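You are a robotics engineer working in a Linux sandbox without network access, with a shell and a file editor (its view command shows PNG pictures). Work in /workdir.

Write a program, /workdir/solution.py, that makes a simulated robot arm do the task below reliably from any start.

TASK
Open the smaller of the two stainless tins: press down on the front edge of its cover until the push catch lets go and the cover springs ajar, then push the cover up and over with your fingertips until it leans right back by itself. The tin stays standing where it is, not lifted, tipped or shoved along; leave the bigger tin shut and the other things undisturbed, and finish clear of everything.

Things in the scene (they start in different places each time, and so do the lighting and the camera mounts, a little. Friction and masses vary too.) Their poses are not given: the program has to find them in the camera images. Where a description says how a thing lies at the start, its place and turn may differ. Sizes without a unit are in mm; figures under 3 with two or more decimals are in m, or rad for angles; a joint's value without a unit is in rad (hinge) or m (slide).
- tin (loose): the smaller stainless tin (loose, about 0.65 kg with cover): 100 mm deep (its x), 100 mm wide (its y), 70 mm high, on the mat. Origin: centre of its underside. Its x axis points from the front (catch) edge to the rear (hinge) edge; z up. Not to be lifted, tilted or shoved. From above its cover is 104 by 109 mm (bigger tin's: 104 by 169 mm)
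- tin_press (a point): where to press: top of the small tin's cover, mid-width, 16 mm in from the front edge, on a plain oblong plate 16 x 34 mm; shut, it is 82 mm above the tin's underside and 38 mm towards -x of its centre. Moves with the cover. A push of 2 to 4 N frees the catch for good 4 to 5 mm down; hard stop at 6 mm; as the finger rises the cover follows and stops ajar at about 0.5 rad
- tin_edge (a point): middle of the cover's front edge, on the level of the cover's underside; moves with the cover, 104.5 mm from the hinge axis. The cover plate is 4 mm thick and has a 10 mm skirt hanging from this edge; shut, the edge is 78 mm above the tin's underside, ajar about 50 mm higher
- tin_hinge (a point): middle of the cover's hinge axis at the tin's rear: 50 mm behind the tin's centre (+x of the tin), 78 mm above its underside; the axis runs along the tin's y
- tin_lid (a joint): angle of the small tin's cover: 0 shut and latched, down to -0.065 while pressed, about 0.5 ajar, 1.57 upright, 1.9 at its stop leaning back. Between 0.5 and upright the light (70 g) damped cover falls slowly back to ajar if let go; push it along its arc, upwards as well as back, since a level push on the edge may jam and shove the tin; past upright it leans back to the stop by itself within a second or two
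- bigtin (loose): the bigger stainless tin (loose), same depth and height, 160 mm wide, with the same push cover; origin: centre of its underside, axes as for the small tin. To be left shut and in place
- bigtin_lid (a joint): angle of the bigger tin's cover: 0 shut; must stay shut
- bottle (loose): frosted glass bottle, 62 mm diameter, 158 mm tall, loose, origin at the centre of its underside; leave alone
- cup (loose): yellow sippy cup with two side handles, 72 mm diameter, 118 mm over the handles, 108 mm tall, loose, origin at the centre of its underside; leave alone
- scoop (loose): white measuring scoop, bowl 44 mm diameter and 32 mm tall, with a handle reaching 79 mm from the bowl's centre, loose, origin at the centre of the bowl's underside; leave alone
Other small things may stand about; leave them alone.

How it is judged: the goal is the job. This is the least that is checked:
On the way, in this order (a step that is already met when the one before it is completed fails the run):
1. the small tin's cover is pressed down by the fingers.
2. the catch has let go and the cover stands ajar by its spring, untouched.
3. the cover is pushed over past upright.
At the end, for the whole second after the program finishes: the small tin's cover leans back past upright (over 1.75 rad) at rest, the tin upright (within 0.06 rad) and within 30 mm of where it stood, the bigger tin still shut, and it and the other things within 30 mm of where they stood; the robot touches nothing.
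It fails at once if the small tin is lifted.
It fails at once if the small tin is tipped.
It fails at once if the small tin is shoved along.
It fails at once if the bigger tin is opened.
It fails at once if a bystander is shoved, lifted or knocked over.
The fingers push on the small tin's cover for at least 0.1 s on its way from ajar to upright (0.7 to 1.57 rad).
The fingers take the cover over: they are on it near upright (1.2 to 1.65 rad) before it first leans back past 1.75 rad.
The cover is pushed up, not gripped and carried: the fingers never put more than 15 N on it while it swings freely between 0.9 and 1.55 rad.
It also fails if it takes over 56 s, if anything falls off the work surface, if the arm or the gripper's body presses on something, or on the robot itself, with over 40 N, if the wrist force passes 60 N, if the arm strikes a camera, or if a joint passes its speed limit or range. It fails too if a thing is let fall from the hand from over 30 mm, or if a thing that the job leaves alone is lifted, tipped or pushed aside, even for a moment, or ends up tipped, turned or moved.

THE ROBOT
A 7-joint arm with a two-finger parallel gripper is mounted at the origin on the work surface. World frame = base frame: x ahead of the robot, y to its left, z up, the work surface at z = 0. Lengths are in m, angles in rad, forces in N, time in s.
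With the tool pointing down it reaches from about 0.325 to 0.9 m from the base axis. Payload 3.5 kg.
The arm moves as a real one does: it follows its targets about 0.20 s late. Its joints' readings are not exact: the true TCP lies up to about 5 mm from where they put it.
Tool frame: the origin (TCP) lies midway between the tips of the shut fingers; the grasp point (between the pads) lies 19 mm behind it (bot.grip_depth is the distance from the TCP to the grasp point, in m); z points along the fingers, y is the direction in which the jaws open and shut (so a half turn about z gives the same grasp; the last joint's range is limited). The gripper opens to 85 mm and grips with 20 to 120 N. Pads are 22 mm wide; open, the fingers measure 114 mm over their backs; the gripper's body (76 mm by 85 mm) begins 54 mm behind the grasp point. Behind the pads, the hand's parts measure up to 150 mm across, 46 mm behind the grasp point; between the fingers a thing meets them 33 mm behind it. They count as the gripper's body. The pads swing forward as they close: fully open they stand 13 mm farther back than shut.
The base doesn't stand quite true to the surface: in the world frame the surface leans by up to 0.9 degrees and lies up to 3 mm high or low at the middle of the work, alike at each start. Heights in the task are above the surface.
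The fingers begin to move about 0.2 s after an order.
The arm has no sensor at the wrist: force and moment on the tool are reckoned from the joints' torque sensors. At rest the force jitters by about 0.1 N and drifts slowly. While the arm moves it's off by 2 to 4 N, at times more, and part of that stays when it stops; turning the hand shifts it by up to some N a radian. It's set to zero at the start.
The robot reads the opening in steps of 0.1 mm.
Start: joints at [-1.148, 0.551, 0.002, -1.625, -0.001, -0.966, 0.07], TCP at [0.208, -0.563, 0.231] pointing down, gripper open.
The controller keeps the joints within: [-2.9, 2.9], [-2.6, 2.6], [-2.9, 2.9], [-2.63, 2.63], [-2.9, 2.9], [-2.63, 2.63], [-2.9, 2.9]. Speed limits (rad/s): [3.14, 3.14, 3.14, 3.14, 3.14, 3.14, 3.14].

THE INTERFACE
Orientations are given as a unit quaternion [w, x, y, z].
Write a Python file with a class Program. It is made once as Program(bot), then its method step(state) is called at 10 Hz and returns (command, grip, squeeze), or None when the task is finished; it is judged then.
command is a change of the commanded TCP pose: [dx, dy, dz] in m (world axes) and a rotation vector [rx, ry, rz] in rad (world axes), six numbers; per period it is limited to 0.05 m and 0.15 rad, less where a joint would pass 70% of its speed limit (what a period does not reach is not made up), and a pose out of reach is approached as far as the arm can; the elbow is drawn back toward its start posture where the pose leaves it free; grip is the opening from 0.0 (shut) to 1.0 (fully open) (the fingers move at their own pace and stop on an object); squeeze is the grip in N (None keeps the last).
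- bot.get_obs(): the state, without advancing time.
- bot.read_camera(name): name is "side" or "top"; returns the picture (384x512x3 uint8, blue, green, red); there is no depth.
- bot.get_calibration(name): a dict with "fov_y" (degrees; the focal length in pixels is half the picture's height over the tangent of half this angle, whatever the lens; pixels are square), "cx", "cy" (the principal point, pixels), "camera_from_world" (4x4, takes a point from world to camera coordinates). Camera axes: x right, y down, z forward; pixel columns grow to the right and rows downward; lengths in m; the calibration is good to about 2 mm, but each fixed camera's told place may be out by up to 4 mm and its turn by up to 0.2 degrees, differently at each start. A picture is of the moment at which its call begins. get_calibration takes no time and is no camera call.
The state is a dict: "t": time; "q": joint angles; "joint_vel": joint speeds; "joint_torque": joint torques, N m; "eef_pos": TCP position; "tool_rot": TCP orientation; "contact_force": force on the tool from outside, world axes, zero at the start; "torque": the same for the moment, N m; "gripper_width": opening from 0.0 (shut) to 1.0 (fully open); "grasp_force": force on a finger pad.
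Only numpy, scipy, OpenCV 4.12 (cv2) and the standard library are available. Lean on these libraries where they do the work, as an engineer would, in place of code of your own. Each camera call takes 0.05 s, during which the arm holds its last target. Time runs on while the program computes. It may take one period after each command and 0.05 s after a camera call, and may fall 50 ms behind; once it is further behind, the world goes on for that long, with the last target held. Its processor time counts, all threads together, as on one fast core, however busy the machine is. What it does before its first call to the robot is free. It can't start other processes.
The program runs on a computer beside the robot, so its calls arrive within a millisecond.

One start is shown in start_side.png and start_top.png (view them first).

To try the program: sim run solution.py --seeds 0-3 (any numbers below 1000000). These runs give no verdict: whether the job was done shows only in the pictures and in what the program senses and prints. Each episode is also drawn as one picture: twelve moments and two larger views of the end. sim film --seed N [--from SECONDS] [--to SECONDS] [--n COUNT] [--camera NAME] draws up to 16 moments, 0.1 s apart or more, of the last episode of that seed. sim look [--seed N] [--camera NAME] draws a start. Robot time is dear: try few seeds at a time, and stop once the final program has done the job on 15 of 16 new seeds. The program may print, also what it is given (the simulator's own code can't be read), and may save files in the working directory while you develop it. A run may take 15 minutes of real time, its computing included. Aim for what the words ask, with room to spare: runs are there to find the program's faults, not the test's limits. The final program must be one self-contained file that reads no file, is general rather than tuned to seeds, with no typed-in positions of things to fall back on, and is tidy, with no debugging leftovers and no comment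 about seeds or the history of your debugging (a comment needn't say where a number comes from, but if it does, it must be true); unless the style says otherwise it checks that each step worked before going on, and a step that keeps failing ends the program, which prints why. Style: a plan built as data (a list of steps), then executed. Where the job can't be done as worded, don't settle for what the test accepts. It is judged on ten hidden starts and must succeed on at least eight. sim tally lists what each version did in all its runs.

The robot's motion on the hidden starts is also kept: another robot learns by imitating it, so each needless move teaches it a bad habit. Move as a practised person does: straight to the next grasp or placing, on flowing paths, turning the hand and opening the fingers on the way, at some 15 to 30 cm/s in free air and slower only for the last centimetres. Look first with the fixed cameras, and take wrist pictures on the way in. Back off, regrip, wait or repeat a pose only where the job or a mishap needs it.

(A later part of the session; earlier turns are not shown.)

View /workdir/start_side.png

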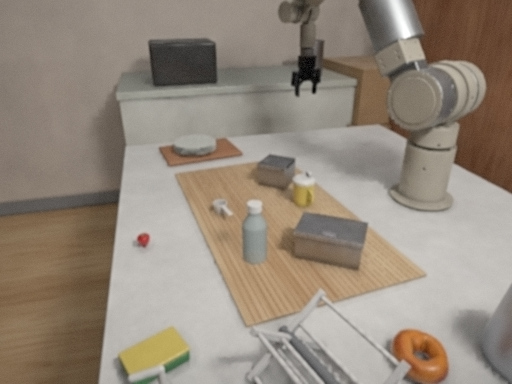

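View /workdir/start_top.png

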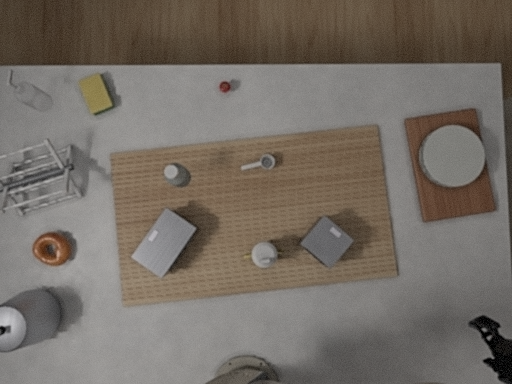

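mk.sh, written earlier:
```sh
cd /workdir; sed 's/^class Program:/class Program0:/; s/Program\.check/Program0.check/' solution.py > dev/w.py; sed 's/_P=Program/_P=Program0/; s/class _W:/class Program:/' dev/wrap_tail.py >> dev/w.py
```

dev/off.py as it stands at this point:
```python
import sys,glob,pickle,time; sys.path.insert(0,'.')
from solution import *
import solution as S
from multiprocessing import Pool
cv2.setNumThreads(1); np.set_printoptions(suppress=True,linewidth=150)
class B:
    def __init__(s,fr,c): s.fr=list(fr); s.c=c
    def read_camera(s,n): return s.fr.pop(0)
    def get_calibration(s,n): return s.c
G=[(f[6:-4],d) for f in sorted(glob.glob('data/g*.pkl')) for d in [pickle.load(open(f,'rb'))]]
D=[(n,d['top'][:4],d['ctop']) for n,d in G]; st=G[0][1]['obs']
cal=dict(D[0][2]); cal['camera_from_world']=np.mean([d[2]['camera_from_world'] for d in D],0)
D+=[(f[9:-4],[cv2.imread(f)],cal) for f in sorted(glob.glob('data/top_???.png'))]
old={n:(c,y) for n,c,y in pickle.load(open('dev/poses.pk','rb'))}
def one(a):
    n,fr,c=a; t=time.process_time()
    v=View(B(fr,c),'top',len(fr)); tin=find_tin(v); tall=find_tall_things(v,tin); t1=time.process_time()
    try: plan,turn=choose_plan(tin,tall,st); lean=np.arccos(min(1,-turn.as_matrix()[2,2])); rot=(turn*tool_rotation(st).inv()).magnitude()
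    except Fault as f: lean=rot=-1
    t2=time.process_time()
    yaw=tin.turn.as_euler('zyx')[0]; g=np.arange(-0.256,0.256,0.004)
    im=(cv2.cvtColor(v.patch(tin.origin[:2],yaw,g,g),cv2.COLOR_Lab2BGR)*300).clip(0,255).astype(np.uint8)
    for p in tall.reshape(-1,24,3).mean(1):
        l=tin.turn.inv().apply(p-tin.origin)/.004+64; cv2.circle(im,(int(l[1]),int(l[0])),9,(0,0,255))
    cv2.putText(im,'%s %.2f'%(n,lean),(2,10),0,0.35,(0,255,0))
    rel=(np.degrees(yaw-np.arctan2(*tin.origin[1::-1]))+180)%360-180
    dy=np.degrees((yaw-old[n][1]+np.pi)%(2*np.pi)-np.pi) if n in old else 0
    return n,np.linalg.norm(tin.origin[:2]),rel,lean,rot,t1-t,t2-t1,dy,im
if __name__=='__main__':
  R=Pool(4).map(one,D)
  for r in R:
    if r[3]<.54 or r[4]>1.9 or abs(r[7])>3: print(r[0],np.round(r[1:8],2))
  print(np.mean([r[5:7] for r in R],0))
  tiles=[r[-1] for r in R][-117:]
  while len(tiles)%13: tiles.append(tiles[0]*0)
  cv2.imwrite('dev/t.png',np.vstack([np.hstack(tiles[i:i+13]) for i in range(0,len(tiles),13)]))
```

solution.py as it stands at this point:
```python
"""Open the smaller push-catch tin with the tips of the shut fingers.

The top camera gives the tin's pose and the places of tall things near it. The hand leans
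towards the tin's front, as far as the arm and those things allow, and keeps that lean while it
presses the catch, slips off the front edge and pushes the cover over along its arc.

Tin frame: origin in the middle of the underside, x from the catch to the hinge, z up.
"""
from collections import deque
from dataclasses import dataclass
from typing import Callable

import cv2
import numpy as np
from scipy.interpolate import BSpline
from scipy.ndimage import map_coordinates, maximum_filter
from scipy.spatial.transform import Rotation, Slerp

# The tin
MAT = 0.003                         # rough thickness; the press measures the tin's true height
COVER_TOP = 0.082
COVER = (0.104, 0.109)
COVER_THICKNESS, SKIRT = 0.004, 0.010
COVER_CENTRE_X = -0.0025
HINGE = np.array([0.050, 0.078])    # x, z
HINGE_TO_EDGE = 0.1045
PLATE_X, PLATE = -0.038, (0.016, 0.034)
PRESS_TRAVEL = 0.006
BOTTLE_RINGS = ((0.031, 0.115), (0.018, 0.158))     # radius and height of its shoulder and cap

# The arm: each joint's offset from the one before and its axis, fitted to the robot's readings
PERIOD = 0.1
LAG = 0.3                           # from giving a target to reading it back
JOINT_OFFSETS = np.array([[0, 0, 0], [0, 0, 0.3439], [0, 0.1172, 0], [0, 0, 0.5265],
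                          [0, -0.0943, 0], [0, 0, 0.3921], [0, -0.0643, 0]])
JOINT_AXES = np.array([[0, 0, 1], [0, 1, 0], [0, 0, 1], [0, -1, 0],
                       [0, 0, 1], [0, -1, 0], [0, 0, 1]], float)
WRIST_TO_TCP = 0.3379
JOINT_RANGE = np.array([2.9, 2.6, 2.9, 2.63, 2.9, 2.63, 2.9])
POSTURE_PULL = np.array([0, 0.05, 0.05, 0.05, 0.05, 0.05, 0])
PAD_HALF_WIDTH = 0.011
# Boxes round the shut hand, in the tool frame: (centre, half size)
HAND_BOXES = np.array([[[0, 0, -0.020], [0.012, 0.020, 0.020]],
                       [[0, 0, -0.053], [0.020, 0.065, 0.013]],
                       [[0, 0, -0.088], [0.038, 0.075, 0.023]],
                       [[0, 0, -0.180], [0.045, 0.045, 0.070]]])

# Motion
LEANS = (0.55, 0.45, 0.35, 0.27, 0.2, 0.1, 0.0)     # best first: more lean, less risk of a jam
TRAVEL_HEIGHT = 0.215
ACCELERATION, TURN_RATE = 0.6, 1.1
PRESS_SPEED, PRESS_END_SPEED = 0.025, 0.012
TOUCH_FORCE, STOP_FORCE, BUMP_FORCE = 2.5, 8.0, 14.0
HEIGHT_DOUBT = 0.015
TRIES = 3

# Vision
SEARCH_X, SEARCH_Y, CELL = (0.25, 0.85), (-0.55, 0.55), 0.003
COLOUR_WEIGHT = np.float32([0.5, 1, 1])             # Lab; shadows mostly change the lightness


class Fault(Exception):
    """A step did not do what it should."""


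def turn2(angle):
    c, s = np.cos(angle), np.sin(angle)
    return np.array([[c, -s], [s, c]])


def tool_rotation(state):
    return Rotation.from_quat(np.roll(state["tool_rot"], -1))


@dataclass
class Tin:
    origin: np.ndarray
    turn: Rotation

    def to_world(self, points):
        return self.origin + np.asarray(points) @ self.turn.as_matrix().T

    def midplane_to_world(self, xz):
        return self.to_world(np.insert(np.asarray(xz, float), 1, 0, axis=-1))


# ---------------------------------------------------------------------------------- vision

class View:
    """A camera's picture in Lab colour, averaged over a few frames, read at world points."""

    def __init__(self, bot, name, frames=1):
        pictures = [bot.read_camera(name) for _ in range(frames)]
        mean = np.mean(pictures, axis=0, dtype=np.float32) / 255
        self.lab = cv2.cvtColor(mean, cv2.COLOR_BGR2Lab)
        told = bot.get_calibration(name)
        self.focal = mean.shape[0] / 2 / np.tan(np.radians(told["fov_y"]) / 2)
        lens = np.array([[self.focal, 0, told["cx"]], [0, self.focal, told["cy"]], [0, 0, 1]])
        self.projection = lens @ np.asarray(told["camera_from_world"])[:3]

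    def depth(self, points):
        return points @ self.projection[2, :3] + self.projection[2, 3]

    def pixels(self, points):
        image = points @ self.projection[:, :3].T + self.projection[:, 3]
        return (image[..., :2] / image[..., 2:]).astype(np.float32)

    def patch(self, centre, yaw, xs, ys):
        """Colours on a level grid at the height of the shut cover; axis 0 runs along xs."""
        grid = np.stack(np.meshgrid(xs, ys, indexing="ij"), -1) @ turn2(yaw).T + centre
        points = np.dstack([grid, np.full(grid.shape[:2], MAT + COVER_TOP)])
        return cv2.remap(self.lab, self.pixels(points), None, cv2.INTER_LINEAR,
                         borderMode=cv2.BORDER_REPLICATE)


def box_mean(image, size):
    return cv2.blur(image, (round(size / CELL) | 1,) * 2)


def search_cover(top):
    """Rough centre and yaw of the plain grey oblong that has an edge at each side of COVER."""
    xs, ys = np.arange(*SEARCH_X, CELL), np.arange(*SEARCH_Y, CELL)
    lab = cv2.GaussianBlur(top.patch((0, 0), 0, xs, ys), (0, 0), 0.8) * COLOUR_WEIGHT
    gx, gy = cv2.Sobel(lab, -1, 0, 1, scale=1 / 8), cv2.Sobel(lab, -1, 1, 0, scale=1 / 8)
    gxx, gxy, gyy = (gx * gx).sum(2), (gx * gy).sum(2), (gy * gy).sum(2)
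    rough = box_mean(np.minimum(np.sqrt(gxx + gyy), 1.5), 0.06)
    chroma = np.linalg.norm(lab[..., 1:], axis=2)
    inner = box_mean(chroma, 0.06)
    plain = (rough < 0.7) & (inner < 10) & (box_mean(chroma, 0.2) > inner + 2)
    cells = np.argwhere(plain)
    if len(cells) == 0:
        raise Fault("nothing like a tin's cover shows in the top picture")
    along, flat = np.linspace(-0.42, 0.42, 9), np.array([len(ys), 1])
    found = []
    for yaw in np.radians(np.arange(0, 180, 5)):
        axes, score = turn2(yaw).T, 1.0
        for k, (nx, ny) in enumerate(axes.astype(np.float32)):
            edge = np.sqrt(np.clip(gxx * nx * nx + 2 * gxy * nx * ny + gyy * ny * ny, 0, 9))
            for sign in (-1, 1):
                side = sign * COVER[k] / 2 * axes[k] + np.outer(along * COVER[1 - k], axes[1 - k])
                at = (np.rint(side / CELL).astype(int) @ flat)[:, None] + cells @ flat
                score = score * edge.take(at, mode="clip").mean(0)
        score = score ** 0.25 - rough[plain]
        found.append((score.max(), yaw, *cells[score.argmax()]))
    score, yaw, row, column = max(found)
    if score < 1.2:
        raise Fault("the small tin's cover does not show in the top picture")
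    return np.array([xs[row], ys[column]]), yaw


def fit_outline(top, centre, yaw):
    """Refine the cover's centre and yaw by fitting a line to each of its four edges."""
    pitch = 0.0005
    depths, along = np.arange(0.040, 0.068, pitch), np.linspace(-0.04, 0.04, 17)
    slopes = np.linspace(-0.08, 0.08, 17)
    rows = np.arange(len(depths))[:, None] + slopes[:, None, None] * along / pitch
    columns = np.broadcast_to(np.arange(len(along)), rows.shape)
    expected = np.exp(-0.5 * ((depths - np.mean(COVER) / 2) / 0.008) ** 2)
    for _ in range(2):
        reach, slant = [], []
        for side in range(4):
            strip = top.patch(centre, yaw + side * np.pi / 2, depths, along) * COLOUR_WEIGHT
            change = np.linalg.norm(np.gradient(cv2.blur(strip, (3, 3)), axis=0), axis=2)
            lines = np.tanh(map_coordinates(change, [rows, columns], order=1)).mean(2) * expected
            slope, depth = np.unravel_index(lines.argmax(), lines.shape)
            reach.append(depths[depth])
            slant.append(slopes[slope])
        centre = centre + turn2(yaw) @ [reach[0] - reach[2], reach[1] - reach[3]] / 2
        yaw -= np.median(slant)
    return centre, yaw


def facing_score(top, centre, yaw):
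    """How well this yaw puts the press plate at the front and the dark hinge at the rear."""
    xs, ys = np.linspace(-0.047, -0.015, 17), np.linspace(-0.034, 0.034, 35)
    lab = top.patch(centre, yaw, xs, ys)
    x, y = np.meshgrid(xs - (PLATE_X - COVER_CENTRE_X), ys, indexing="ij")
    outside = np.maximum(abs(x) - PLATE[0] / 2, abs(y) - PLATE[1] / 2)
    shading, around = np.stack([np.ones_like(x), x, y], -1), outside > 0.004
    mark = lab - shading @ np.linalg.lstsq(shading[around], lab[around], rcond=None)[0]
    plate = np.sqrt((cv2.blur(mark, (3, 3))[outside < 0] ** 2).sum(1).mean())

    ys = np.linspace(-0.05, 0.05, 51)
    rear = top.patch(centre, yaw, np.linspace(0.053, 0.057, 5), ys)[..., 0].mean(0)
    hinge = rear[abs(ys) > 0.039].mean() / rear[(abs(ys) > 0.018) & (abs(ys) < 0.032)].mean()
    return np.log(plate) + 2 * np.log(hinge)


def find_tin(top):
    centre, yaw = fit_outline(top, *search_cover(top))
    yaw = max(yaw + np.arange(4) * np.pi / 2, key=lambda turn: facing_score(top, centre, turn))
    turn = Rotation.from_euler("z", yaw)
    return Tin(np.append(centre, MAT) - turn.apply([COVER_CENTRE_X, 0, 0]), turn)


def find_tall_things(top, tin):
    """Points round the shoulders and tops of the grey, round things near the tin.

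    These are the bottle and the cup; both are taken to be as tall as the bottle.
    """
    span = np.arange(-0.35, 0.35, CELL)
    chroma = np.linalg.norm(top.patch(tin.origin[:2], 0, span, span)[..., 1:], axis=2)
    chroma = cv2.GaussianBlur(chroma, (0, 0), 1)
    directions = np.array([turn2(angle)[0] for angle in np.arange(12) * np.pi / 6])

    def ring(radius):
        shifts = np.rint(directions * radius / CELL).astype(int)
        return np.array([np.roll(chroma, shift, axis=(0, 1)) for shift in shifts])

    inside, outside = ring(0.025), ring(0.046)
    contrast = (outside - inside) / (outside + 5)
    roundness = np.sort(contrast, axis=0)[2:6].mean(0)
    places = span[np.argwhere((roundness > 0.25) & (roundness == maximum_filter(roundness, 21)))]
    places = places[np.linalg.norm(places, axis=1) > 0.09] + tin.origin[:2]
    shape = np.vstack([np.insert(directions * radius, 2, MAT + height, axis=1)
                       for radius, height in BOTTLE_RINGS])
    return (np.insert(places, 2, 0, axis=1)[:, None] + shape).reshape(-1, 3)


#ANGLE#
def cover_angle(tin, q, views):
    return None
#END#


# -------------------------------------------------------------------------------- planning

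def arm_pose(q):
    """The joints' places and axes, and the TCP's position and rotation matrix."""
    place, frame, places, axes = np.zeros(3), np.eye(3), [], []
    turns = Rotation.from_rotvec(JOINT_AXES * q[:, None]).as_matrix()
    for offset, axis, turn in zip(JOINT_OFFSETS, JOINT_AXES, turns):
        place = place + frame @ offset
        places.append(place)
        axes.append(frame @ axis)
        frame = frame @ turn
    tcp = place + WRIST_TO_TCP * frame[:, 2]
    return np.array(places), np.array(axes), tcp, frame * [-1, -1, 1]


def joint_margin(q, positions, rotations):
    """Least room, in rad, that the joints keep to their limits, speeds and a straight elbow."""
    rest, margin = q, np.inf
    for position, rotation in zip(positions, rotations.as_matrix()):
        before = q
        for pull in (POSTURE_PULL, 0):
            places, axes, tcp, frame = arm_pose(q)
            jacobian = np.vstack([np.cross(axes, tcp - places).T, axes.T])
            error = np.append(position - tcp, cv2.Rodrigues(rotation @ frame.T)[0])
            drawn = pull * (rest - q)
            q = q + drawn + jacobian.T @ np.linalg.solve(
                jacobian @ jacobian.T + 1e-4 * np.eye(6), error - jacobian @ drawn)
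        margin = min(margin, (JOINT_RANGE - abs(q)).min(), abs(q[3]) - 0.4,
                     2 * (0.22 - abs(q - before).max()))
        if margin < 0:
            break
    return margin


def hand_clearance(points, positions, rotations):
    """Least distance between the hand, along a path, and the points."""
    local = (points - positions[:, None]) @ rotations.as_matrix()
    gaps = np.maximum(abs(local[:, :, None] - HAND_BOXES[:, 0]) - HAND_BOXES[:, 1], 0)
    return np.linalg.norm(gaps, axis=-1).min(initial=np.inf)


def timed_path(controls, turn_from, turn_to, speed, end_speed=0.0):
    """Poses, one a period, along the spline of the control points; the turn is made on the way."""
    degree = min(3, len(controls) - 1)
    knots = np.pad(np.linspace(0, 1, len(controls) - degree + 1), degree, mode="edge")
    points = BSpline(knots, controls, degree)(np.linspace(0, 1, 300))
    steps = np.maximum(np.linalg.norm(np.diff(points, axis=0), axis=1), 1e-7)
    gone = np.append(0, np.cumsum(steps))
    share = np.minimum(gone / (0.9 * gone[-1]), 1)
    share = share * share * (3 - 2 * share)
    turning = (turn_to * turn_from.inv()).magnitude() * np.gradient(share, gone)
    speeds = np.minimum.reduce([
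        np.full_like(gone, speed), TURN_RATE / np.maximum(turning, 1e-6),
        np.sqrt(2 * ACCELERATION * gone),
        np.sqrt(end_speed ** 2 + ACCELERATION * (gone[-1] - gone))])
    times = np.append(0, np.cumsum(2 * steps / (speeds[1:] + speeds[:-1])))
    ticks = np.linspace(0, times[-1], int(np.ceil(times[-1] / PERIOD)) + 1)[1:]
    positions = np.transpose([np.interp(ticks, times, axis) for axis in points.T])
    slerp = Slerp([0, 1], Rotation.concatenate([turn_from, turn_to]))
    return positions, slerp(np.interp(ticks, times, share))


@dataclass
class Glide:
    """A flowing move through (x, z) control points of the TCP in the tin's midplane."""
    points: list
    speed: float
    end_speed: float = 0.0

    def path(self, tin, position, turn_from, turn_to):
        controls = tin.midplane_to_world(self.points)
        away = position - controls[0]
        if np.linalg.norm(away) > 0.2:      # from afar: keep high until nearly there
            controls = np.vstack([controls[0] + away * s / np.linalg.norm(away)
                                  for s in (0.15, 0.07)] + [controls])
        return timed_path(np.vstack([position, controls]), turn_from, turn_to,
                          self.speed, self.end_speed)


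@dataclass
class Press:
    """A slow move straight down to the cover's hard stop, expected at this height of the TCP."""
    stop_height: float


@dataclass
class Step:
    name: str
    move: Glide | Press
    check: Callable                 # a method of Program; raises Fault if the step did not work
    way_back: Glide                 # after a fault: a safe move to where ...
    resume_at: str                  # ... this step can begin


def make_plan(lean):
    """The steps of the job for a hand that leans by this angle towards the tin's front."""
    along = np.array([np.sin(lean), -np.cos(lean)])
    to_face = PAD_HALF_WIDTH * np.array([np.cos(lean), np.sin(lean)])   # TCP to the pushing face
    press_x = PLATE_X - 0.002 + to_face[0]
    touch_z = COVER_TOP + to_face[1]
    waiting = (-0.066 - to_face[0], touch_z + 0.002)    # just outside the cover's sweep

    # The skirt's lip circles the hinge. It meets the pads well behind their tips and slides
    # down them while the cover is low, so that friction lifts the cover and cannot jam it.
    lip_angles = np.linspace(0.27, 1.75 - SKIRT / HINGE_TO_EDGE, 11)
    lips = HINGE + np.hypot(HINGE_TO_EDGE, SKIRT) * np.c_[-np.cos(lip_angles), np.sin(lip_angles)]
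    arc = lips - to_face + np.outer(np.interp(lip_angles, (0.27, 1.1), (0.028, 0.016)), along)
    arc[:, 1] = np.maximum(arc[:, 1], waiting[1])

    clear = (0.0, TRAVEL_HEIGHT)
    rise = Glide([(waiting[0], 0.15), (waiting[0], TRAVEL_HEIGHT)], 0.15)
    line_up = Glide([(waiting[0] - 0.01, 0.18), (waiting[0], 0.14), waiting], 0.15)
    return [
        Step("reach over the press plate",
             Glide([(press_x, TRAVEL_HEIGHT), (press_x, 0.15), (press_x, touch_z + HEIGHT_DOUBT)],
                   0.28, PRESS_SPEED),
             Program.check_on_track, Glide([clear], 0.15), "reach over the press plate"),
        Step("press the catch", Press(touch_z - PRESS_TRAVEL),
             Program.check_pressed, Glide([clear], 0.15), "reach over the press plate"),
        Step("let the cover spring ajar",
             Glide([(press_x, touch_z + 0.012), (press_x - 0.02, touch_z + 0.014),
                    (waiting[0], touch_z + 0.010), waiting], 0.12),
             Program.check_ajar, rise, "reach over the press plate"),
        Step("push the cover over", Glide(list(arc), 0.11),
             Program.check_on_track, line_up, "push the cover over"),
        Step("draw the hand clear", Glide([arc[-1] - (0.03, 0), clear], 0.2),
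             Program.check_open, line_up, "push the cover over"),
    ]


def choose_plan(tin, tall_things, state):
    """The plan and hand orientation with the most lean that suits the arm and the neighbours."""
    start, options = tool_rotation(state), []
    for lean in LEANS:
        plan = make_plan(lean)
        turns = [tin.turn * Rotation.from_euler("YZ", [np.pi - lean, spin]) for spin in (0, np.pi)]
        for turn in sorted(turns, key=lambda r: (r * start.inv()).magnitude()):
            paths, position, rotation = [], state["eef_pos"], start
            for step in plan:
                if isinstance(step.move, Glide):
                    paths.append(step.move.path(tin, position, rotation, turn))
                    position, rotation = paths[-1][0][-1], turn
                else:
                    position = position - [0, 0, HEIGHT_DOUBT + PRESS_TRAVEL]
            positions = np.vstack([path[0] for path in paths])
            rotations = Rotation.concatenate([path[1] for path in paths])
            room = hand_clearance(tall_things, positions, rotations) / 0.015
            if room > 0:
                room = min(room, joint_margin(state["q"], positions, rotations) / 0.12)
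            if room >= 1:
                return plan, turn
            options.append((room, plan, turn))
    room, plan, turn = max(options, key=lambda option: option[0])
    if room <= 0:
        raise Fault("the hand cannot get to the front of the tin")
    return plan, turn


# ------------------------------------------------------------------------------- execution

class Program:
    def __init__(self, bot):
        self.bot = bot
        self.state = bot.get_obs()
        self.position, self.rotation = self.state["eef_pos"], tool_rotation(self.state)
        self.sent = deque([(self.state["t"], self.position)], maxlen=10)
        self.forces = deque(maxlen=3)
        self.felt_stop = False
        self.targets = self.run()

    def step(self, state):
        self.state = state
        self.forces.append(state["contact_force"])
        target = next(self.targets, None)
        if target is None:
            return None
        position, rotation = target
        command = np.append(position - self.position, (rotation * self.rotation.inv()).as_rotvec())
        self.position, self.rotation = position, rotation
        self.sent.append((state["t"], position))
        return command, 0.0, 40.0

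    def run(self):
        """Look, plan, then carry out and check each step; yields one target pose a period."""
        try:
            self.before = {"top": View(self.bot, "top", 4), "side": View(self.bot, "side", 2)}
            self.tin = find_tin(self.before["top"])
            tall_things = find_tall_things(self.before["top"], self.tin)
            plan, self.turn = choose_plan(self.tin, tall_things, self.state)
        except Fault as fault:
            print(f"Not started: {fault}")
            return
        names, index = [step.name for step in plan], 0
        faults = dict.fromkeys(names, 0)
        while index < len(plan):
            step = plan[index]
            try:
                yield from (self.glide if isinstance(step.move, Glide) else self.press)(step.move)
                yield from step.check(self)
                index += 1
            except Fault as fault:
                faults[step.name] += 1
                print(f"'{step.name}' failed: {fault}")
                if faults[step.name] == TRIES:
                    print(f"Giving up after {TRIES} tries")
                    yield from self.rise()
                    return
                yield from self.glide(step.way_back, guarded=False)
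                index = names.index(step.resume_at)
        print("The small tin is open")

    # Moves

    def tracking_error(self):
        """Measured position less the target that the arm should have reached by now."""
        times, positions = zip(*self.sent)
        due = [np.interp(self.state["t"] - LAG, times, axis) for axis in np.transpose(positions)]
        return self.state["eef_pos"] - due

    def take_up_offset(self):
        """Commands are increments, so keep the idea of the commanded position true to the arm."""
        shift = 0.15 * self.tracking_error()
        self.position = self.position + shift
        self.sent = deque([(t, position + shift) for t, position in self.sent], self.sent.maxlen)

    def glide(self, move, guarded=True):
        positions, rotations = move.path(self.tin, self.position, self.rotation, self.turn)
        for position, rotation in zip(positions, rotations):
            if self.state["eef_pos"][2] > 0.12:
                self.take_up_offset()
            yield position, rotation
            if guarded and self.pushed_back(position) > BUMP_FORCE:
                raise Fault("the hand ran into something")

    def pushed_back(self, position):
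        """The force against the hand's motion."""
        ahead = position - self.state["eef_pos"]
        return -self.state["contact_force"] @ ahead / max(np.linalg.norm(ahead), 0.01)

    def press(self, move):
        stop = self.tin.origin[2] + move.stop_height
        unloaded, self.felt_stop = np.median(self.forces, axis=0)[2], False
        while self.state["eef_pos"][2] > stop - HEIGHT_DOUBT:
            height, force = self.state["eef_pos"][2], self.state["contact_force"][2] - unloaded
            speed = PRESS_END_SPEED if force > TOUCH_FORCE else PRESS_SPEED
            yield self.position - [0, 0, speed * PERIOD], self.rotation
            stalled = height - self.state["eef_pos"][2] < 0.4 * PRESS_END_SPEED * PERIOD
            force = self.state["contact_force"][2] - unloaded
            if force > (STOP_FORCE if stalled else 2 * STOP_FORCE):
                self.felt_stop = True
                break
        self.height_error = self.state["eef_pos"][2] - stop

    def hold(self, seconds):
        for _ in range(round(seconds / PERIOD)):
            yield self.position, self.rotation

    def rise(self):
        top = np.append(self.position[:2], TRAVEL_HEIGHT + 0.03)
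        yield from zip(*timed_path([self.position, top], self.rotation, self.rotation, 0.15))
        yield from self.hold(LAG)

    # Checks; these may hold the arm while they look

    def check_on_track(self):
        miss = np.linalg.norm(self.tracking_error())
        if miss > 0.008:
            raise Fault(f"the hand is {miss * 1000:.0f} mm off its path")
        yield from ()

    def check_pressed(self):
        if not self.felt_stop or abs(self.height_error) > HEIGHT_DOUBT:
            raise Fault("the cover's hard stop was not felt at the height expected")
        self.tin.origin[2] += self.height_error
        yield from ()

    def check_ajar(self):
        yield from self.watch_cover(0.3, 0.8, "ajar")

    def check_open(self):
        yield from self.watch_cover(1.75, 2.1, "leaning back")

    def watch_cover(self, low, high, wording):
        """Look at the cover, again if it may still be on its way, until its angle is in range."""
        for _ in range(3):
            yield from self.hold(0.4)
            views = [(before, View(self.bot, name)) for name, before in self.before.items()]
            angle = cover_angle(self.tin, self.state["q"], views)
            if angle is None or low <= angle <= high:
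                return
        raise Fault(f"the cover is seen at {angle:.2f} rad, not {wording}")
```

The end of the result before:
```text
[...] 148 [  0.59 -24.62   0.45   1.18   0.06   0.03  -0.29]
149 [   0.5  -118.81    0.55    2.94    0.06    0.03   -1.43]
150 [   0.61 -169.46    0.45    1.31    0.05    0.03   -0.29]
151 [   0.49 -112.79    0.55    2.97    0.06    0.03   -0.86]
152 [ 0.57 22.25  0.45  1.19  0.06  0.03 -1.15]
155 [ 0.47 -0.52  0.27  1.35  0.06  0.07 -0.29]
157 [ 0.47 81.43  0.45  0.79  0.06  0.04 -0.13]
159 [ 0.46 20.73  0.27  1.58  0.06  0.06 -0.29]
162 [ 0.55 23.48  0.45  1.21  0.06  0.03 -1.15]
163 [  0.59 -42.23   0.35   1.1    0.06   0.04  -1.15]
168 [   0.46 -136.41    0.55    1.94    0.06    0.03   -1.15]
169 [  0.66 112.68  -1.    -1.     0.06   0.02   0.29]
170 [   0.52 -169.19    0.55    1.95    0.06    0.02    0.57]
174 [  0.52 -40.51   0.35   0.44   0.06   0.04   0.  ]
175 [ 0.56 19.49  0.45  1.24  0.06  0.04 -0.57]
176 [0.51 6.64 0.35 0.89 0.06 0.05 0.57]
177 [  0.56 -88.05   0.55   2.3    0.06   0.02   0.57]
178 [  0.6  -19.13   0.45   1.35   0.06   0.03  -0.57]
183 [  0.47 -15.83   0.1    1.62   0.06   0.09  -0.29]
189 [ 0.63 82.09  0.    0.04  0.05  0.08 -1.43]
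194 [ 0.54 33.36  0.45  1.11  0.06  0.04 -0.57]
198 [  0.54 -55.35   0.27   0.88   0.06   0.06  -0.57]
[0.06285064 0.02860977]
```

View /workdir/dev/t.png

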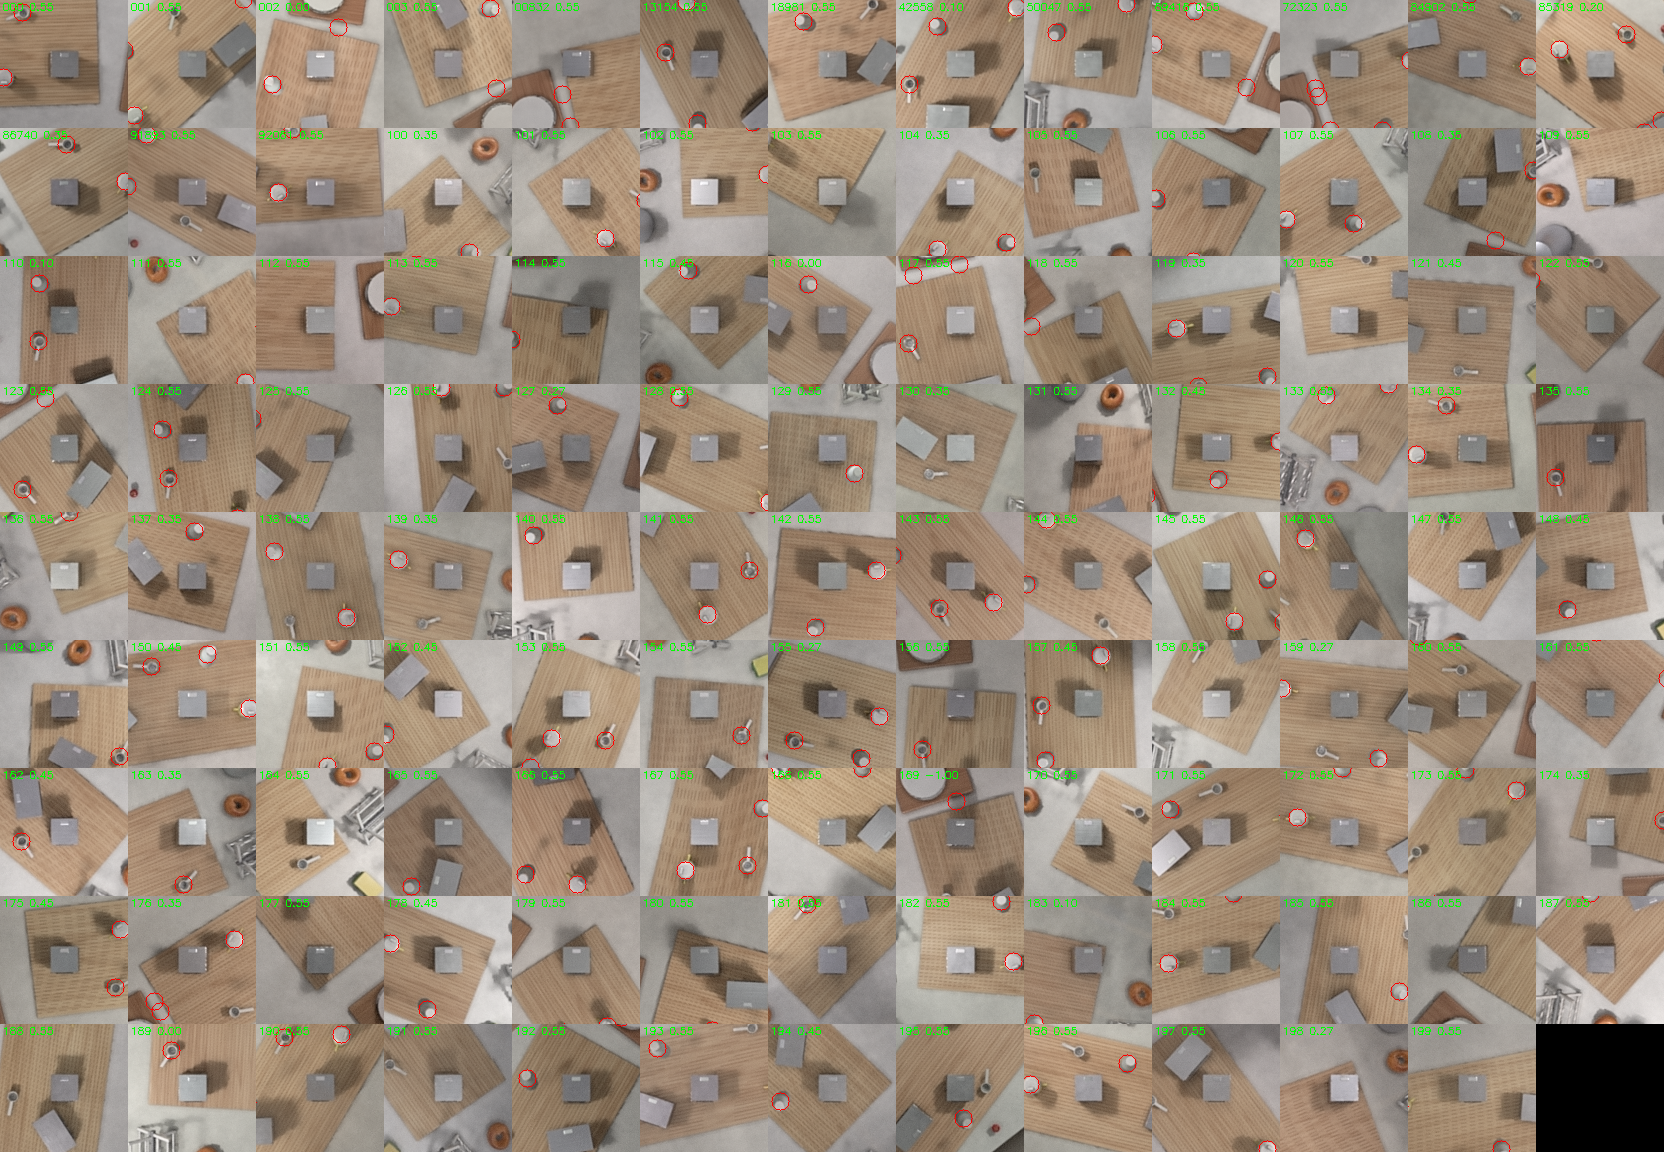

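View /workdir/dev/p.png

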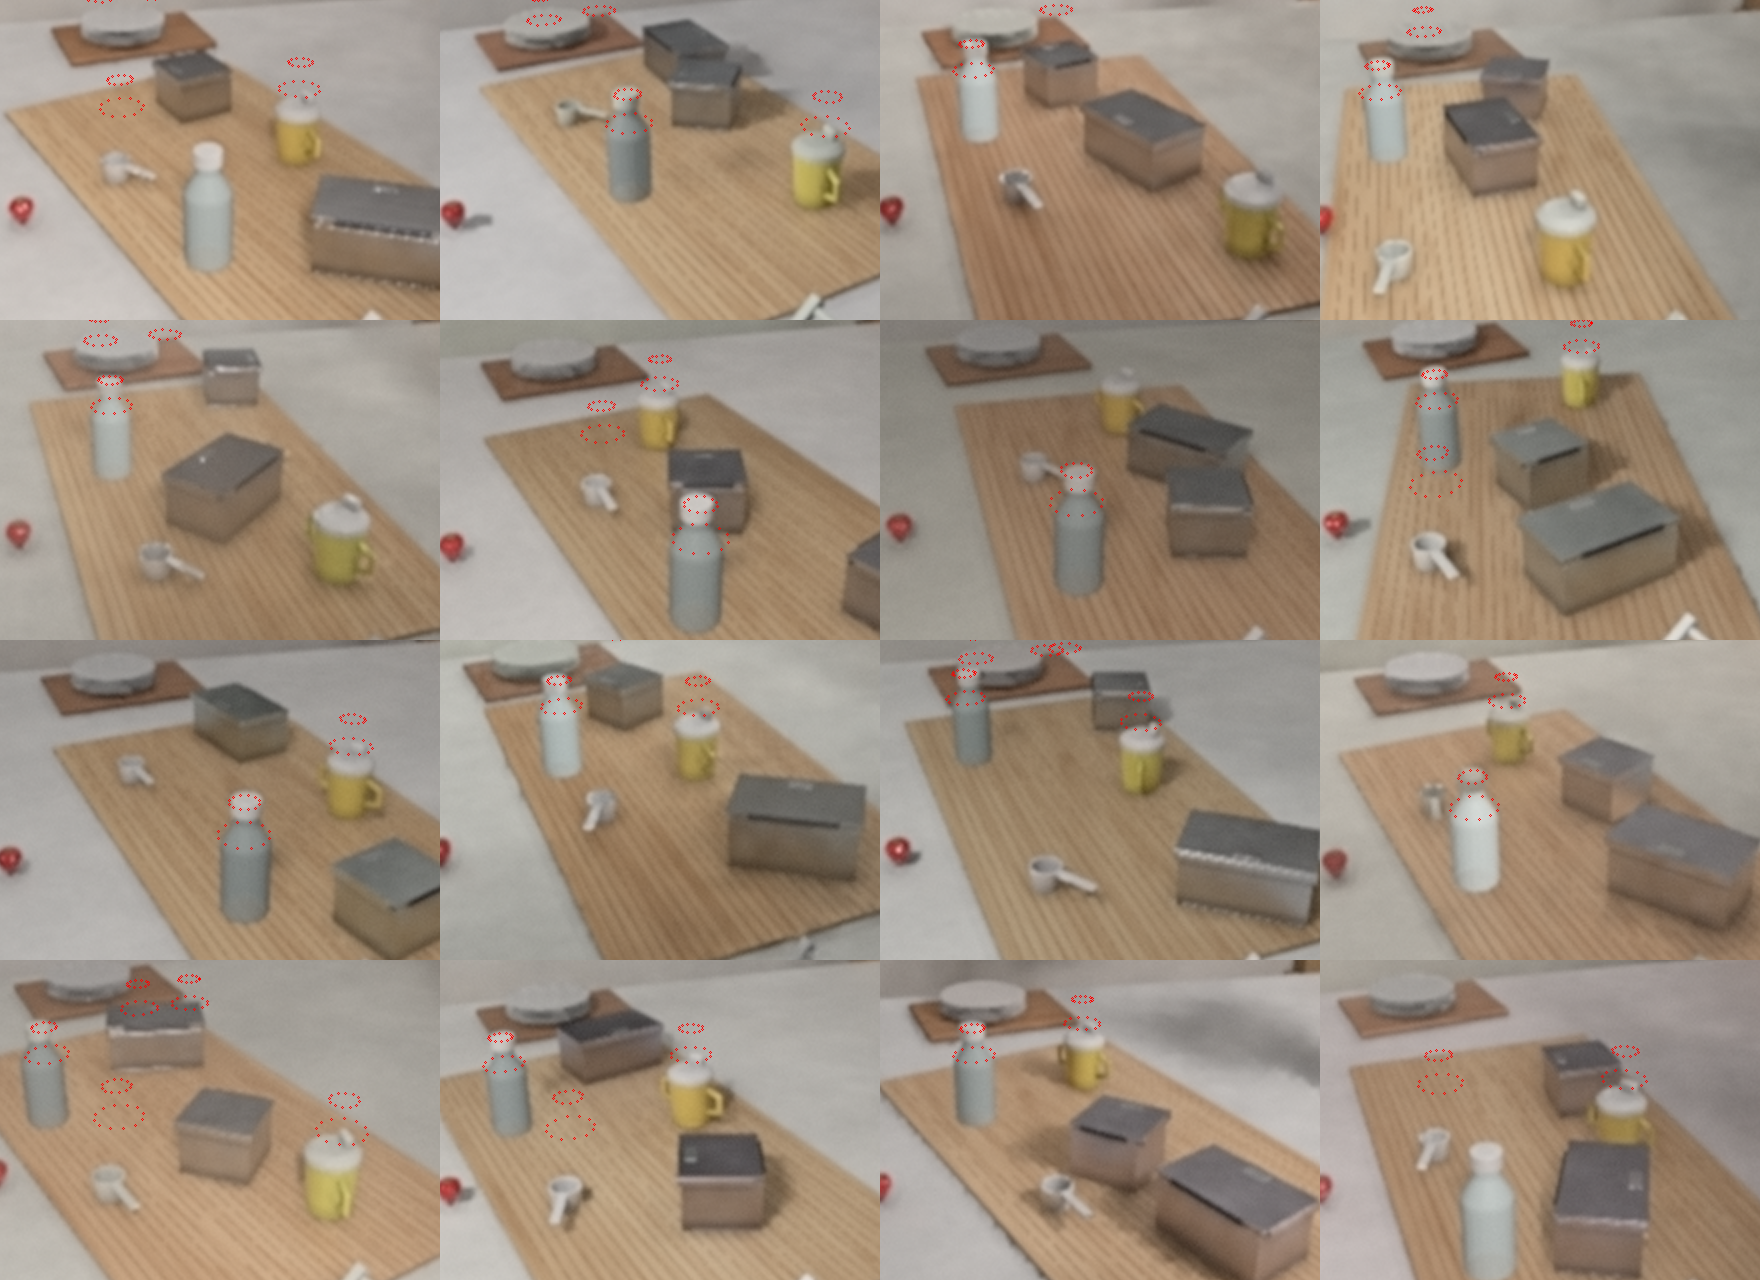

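```bash
cd /workdir; python3 - <<'E'
s=open('solution.py').read()
s=s.replace('''def find_tall_things(top, tin):
    """Points round the shoulders and tops of the grey, round things near the tin.

    These are the bottle and the cup; both are taken to be as tall as the bottle.
    """
    span = np.arange(-0.35, 0.35, CELL)
    chroma = np.linalg.norm(top.patch(tin.origin[:2], 0, span, span)[..., 1:], axis=2)
''','''def find_tall_things(top):
    """Points round the two roundest grey things, the bottle and the cup, both as tall bottles."""
    xs, ys = np.arange(*SEARCH_X, CELL), np.arange(*SEARCH_Y, CELL)
    chroma = np.linalg.norm(top.patch((0, 0), 0, xs, ys)[..., 1:], axis=2)
''')
s=s.replace('''    places = span[np.argwhere((roundness > 0.25) & (roundness == maximum_filter(roundness, 21)))]
    places = places[np.linalg.norm(places, axis=1) > 0.09] + tin.origin[:2]
''','''    peaks = np.where(roundness == maximum_filter(roundness, 31), roundness, -np.inf)
    rows, columns = np.unravel_index(np.argpartition(peaks, -2, axis=None)[-2:], peaks.shape)
    places = np.c_[xs[rows], ys[columns], np.zeros(2)]
''')
s=s.replace("(np.insert(places, 2, 0, axis=1)[:, None] + shape)","(places[:, None] + shape)")
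s=s.replace('find_tall_things(self.before["top"], self.tin)','find_tall_things(self.before["top"])')
s=s.replace('''LEANS = (0.55, 0.45, 0.35, 0.27, 0.2, 0.1, 0.0)     # best first: more lean, less risk of a jam
''','''# (lean to the tin's front, roll to its side), best first: more lean means less risk of a jam
HAND_POSES = [(0.55, 0), (0.45, 0)] + [(lean, roll) for lean in (0.35, 0.25, 0.12, 0)
                                       for roll in (0, 0.35, -0.35)]
''')
s=s.replace('''    for lean in LEANS:
        plan = make_plan(lean)
        turns = [tin.turn * Rotation.from_euler("YZ", [np.pi - lean, spin]) for spin in (0, np.pi)]
''','''    for lean, roll in HAND_POSES:
        plan = make_plan(lean)
        turns = [tin.turn * Rotation.from_euler("YXZ", [np.pi - lean, roll, spin])
                 for spin in (0, np.pi)]
''')
s=s.replace(".min(initial=np.inf)",".min()")
open('solution.py','w').write(s)
s=open('dev/off.py').read()
s=s.replace("find_tall_things(v,tin)","find_tall_things(v)").replace("lean=np.arccos(min(1,-turn.as_matrix()[2,2]));","zz=(tin.turn.inv()*turn).as_matrix()[:,2]; lean=np.arctan2(zz[0],-zz[2]); roll=zz[1];").replace("lean=rot=-1","lean=rot=roll=-1").replace("t2-t1,dy,im","t2-t1,dy,roll,im").replace("r[1:8]","r[1:9]").replace("r[3]<.54 or r[4]>1.9","r[3]<.44 or r[4]>2.4")
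open('dev/off.py','w').write(s)
E
OMP_NUM_THREADS=1 python3 dev/off.py
```

View /workdir/dev/t.png

```text
42558 [  0.6  105.88   0.35   0.49   0.06   0.05  -0.13  -0.34]
100 [  0.57 -66.73   0.35   0.75   0.15   0.06  -1.43   0.  ]
104 [  0.48 -85.86   0.35   0.43   0.07   0.05  -1.15   0.  ]
108 [  0.52 -28.85   0.35   0.36   0.15   0.05  -0.86   0.  ]
110 [ 0.58 83.44  0.35  0.72  0.07  0.09  0.   -0.34]
116 [   0.71 -107.57    0.35    1.25    0.06    0.09   -0.42   -0.34]
119 [ 0.51  7.95  0.35  1.12  0.06  0.05 -0.57  0.  ]
127 [   0.59 -129.38    0.35    1.63    0.06    0.07    0.99   -0.34]
130 [ 0.51  3.31  0.35  1.72  0.06  0.06 -0.86 -0.  ]
131 [   0.47 -126.71    0.55    2.86    0.06    0.03   -1.72    0.  ]
137 [   0.59 -141.03    0.35    1.56    0.07    0.06   -0.57   -0.  ]
139 [  0.55 -15.83   0.35   1.5    0.07   0.03   0.29   0.  ]
149 [   0.5  -118.81    0.55    2.94    0.06    0.03   -1.43   -0.  ]
151 [   0.49 -112.79    0.55    2.97    0.06    0.03   -0.86    0.  ]
155 [ 0.47 -0.52  0.35  1.46  0.06  0.08 -0.29  0.34]
159 [ 0.46 20.73  0.35  1.56  0.06  0.08 -0.29  0.34]
163 [  0.59 -42.23   0.35   1.1    0.06   0.04  -1.15  -0.  ]
174 [  0.52 -40.51   0.35   0.44   0.06   0.04   0.    -0.  ]
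176 [ 0.51  6.64  0.35  0.89  0.07  0.05  0.57 -0.  ]
183 [  0.47 -15.83   0.12   1.63   0.06   0.13  -0.29   0.  ]
198 [  0.54 -55.35   0.35   0.92   0.06   0.06  -0.57  -0.34]
[0.06683219 0.02450686]
```

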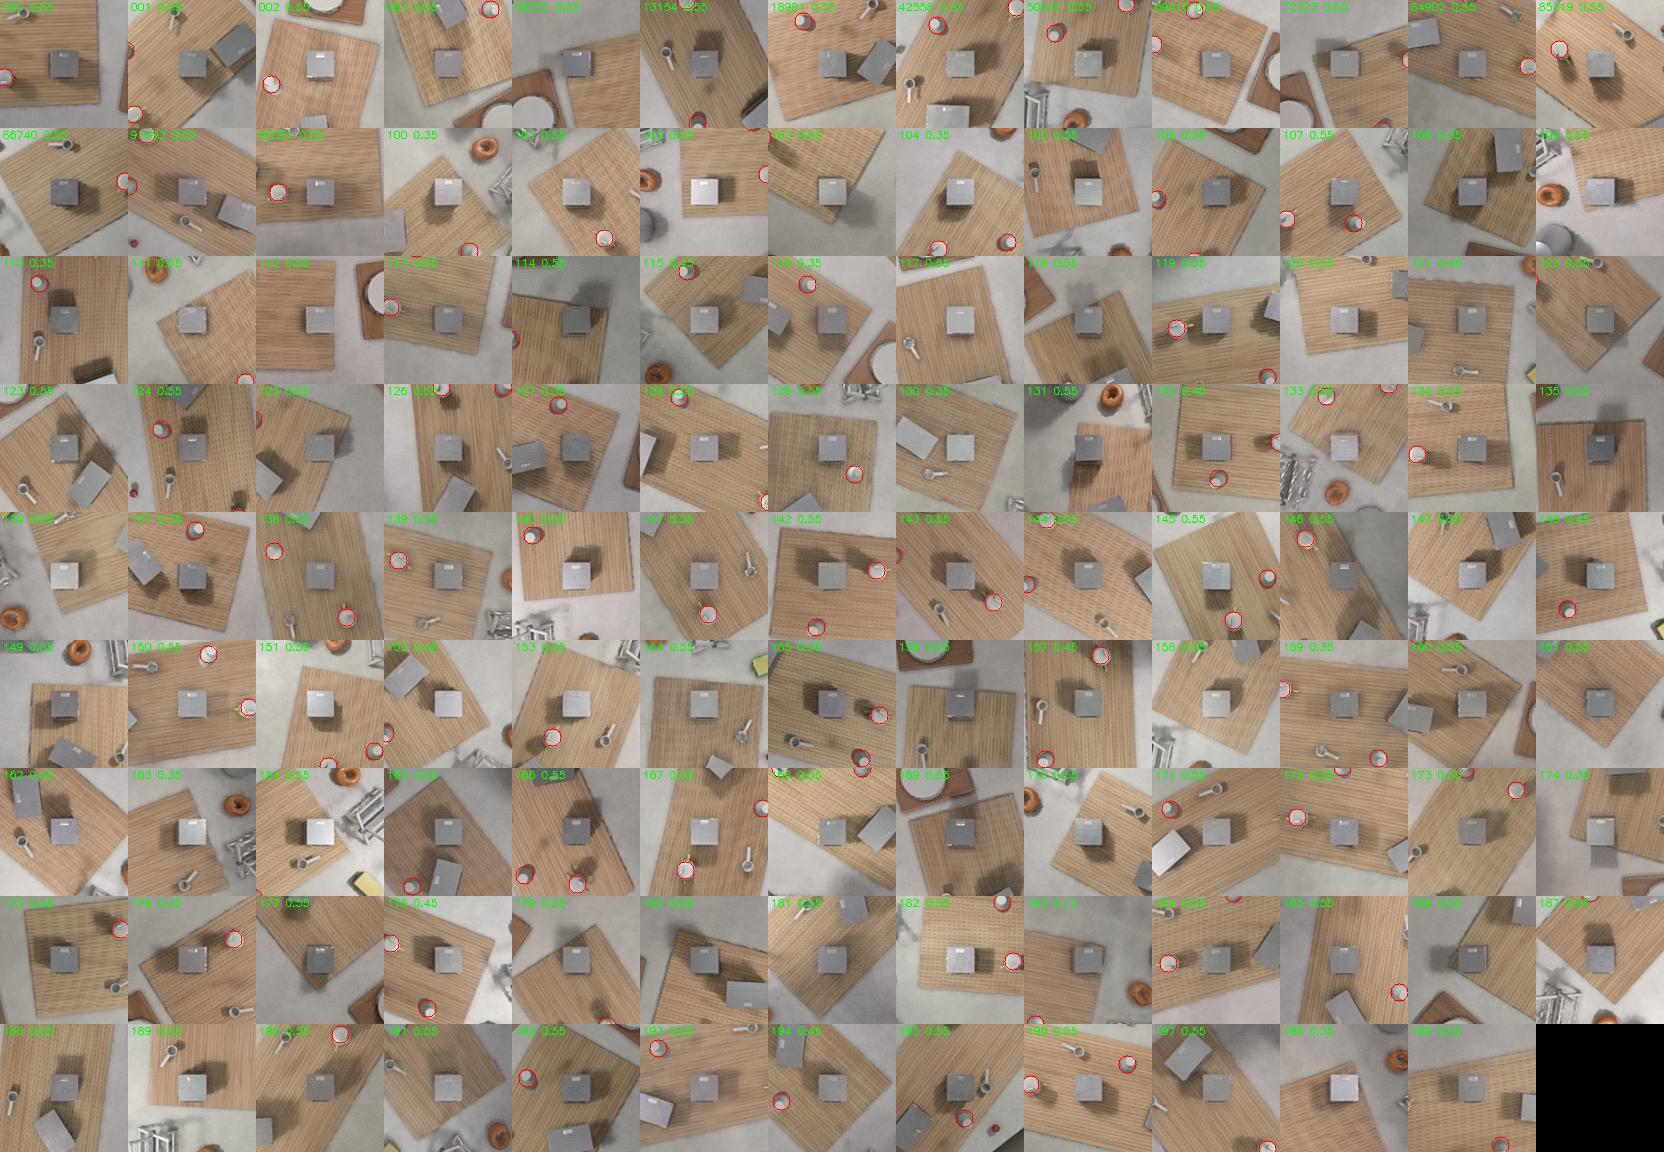

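```bash
cd /workdir; python3 - <<'E'
s=open('solution.py').read()
a=s.index("        away = position - controls[0]"); b=s.index("        return timed_path(np.vstack([position, controls])")
s=s[:a]+'''        distance = np.linalg.norm(position - controls[0])
        if distance > 0.2:      # from afar: keep high, and bow out if the way passes near the base
            transit = np.linspace(position, controls[0], int(distance / 0.08) + 2)[1:-1]
            radius = np.linalg.norm(transit[:, :2], axis=1, keepdims=True)
            least = min(TRANSIT_RADIUS, np.linalg.norm(controls[0, :2]))
            transit[:, :2] *= np.maximum(least / radius, 1)
            controls = np.vstack([transit, controls])
'''+s[b:]
s=s.replace("TRAVEL_HEIGHT = 0.215\n","TRAVEL_HEIGHT, TRANSIT_RADIUS = 0.215, 0.5\n")
open('solution.py','w').write(s)
E
OMP_NUM_THREADS=1 python3 dev/off.py; sh dev/mk.sh; sim run dev/w.py --seeds 10-13
```

```text
42558 [  0.6  105.88   0.35   0.49   0.06   0.05  -0.13  -0.34]
108 [  0.52 -28.85   0.35   0.36   0.14   0.05  -0.86   0.  ]
110 [ 0.58 83.44  0.35  0.72  0.06  0.09  0.   -0.34]
116 [   0.71 -107.57    0.35    1.25    0.06    0.09   -0.42   -0.34]
119 [ 0.51  7.95  0.35  1.12  0.06  0.05 -0.57  0.  ]
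127 [   0.59 -129.38    0.35    1.63    0.06    0.07    0.99   -0.34]
130 [ 0.51  3.31  0.35  1.72  0.06  0.07 -0.86 -0.  ]
137 [   0.59 -141.03    0.35    1.56    0.07    0.06   -0.57   -0.  ]
155 [ 0.47 -0.52  0.35  1.35  0.06  0.06 -0.29 -0.34]
159 [ 0.46 20.73  0.35  1.56  0.06  0.08 -0.29  0.34]
174 [  0.52 -40.51   0.35   0.44   0.06   0.04   0.    -0.  ]
176 [ 0.51  6.64  0.35  0.89  0.06  0.04  0.57 -0.  ]
183 [  0.47 -15.83   0.35   1.65   0.06   0.06  -0.29  -0.  ]
[0.06560669 0.02145795]
seed 10: ran (9.69 s, 0.19 s of it while the program computed)
  peaks (forces smoothed over 0.04 s; joint_speed as a share of its limit): {'wrist_N': 26.02, 'joint_speed': 0.43}
  printed:
    angle None
    angle None
    The small tin is open
    -392_353 tin [ 0.4836 -0.3918  0.0068] lean 0.55 t0 0.59
seed 11: ran (11.6 s, 0.2 s of it while the program computed)
  peaks (forces smoothed over 0.04 s; joint_speed as a share of its limit): {'wrist_N': 22.6, 'joint_speed': 0.43}
  printed:
    angle None
    angle None
    The small tin is open
    98_233 tin [0.5832 0.0981 0.0028] lean 0.55 t0 0.60
seed 12: ran (10.95 s, 0.25 s of it while the program computed)
  peaks (forces smoothed over 0.04 s; joint_speed as a share of its limit): {'wrist_N': 27.97, 'joint_speed': 0.12}
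  printed:
    angle None
    angle None
    The small tin is open
    21_108 tin [0.6036 0.0209 0.0058] lean 0.49 t0 0.65
seed 13: ran (12.11 s, 0.21 s of it while the program computed)
  peaks (forces smoothed over 0.04 s; joint_speed as a share of its limit): {'wrist_N': 28.89, 'joint_speed': 0.15}
  printed:
    angle None
    angle None
    The small tin is open
    297_111 tin [0.4554 0.2967 0.0014] lean 0.55 t0 0.61
seed 10 drawn, picture: /workdir/pics/film_21_10.png
seed 11 drawn, picture: /workdir/pics/film_21_11.png
seed 12 drawn, picture: /workdir/pics/film_21_12.png
seed 13 drawn, picture: /workdir/pics/film_21_13.png
4 run
```

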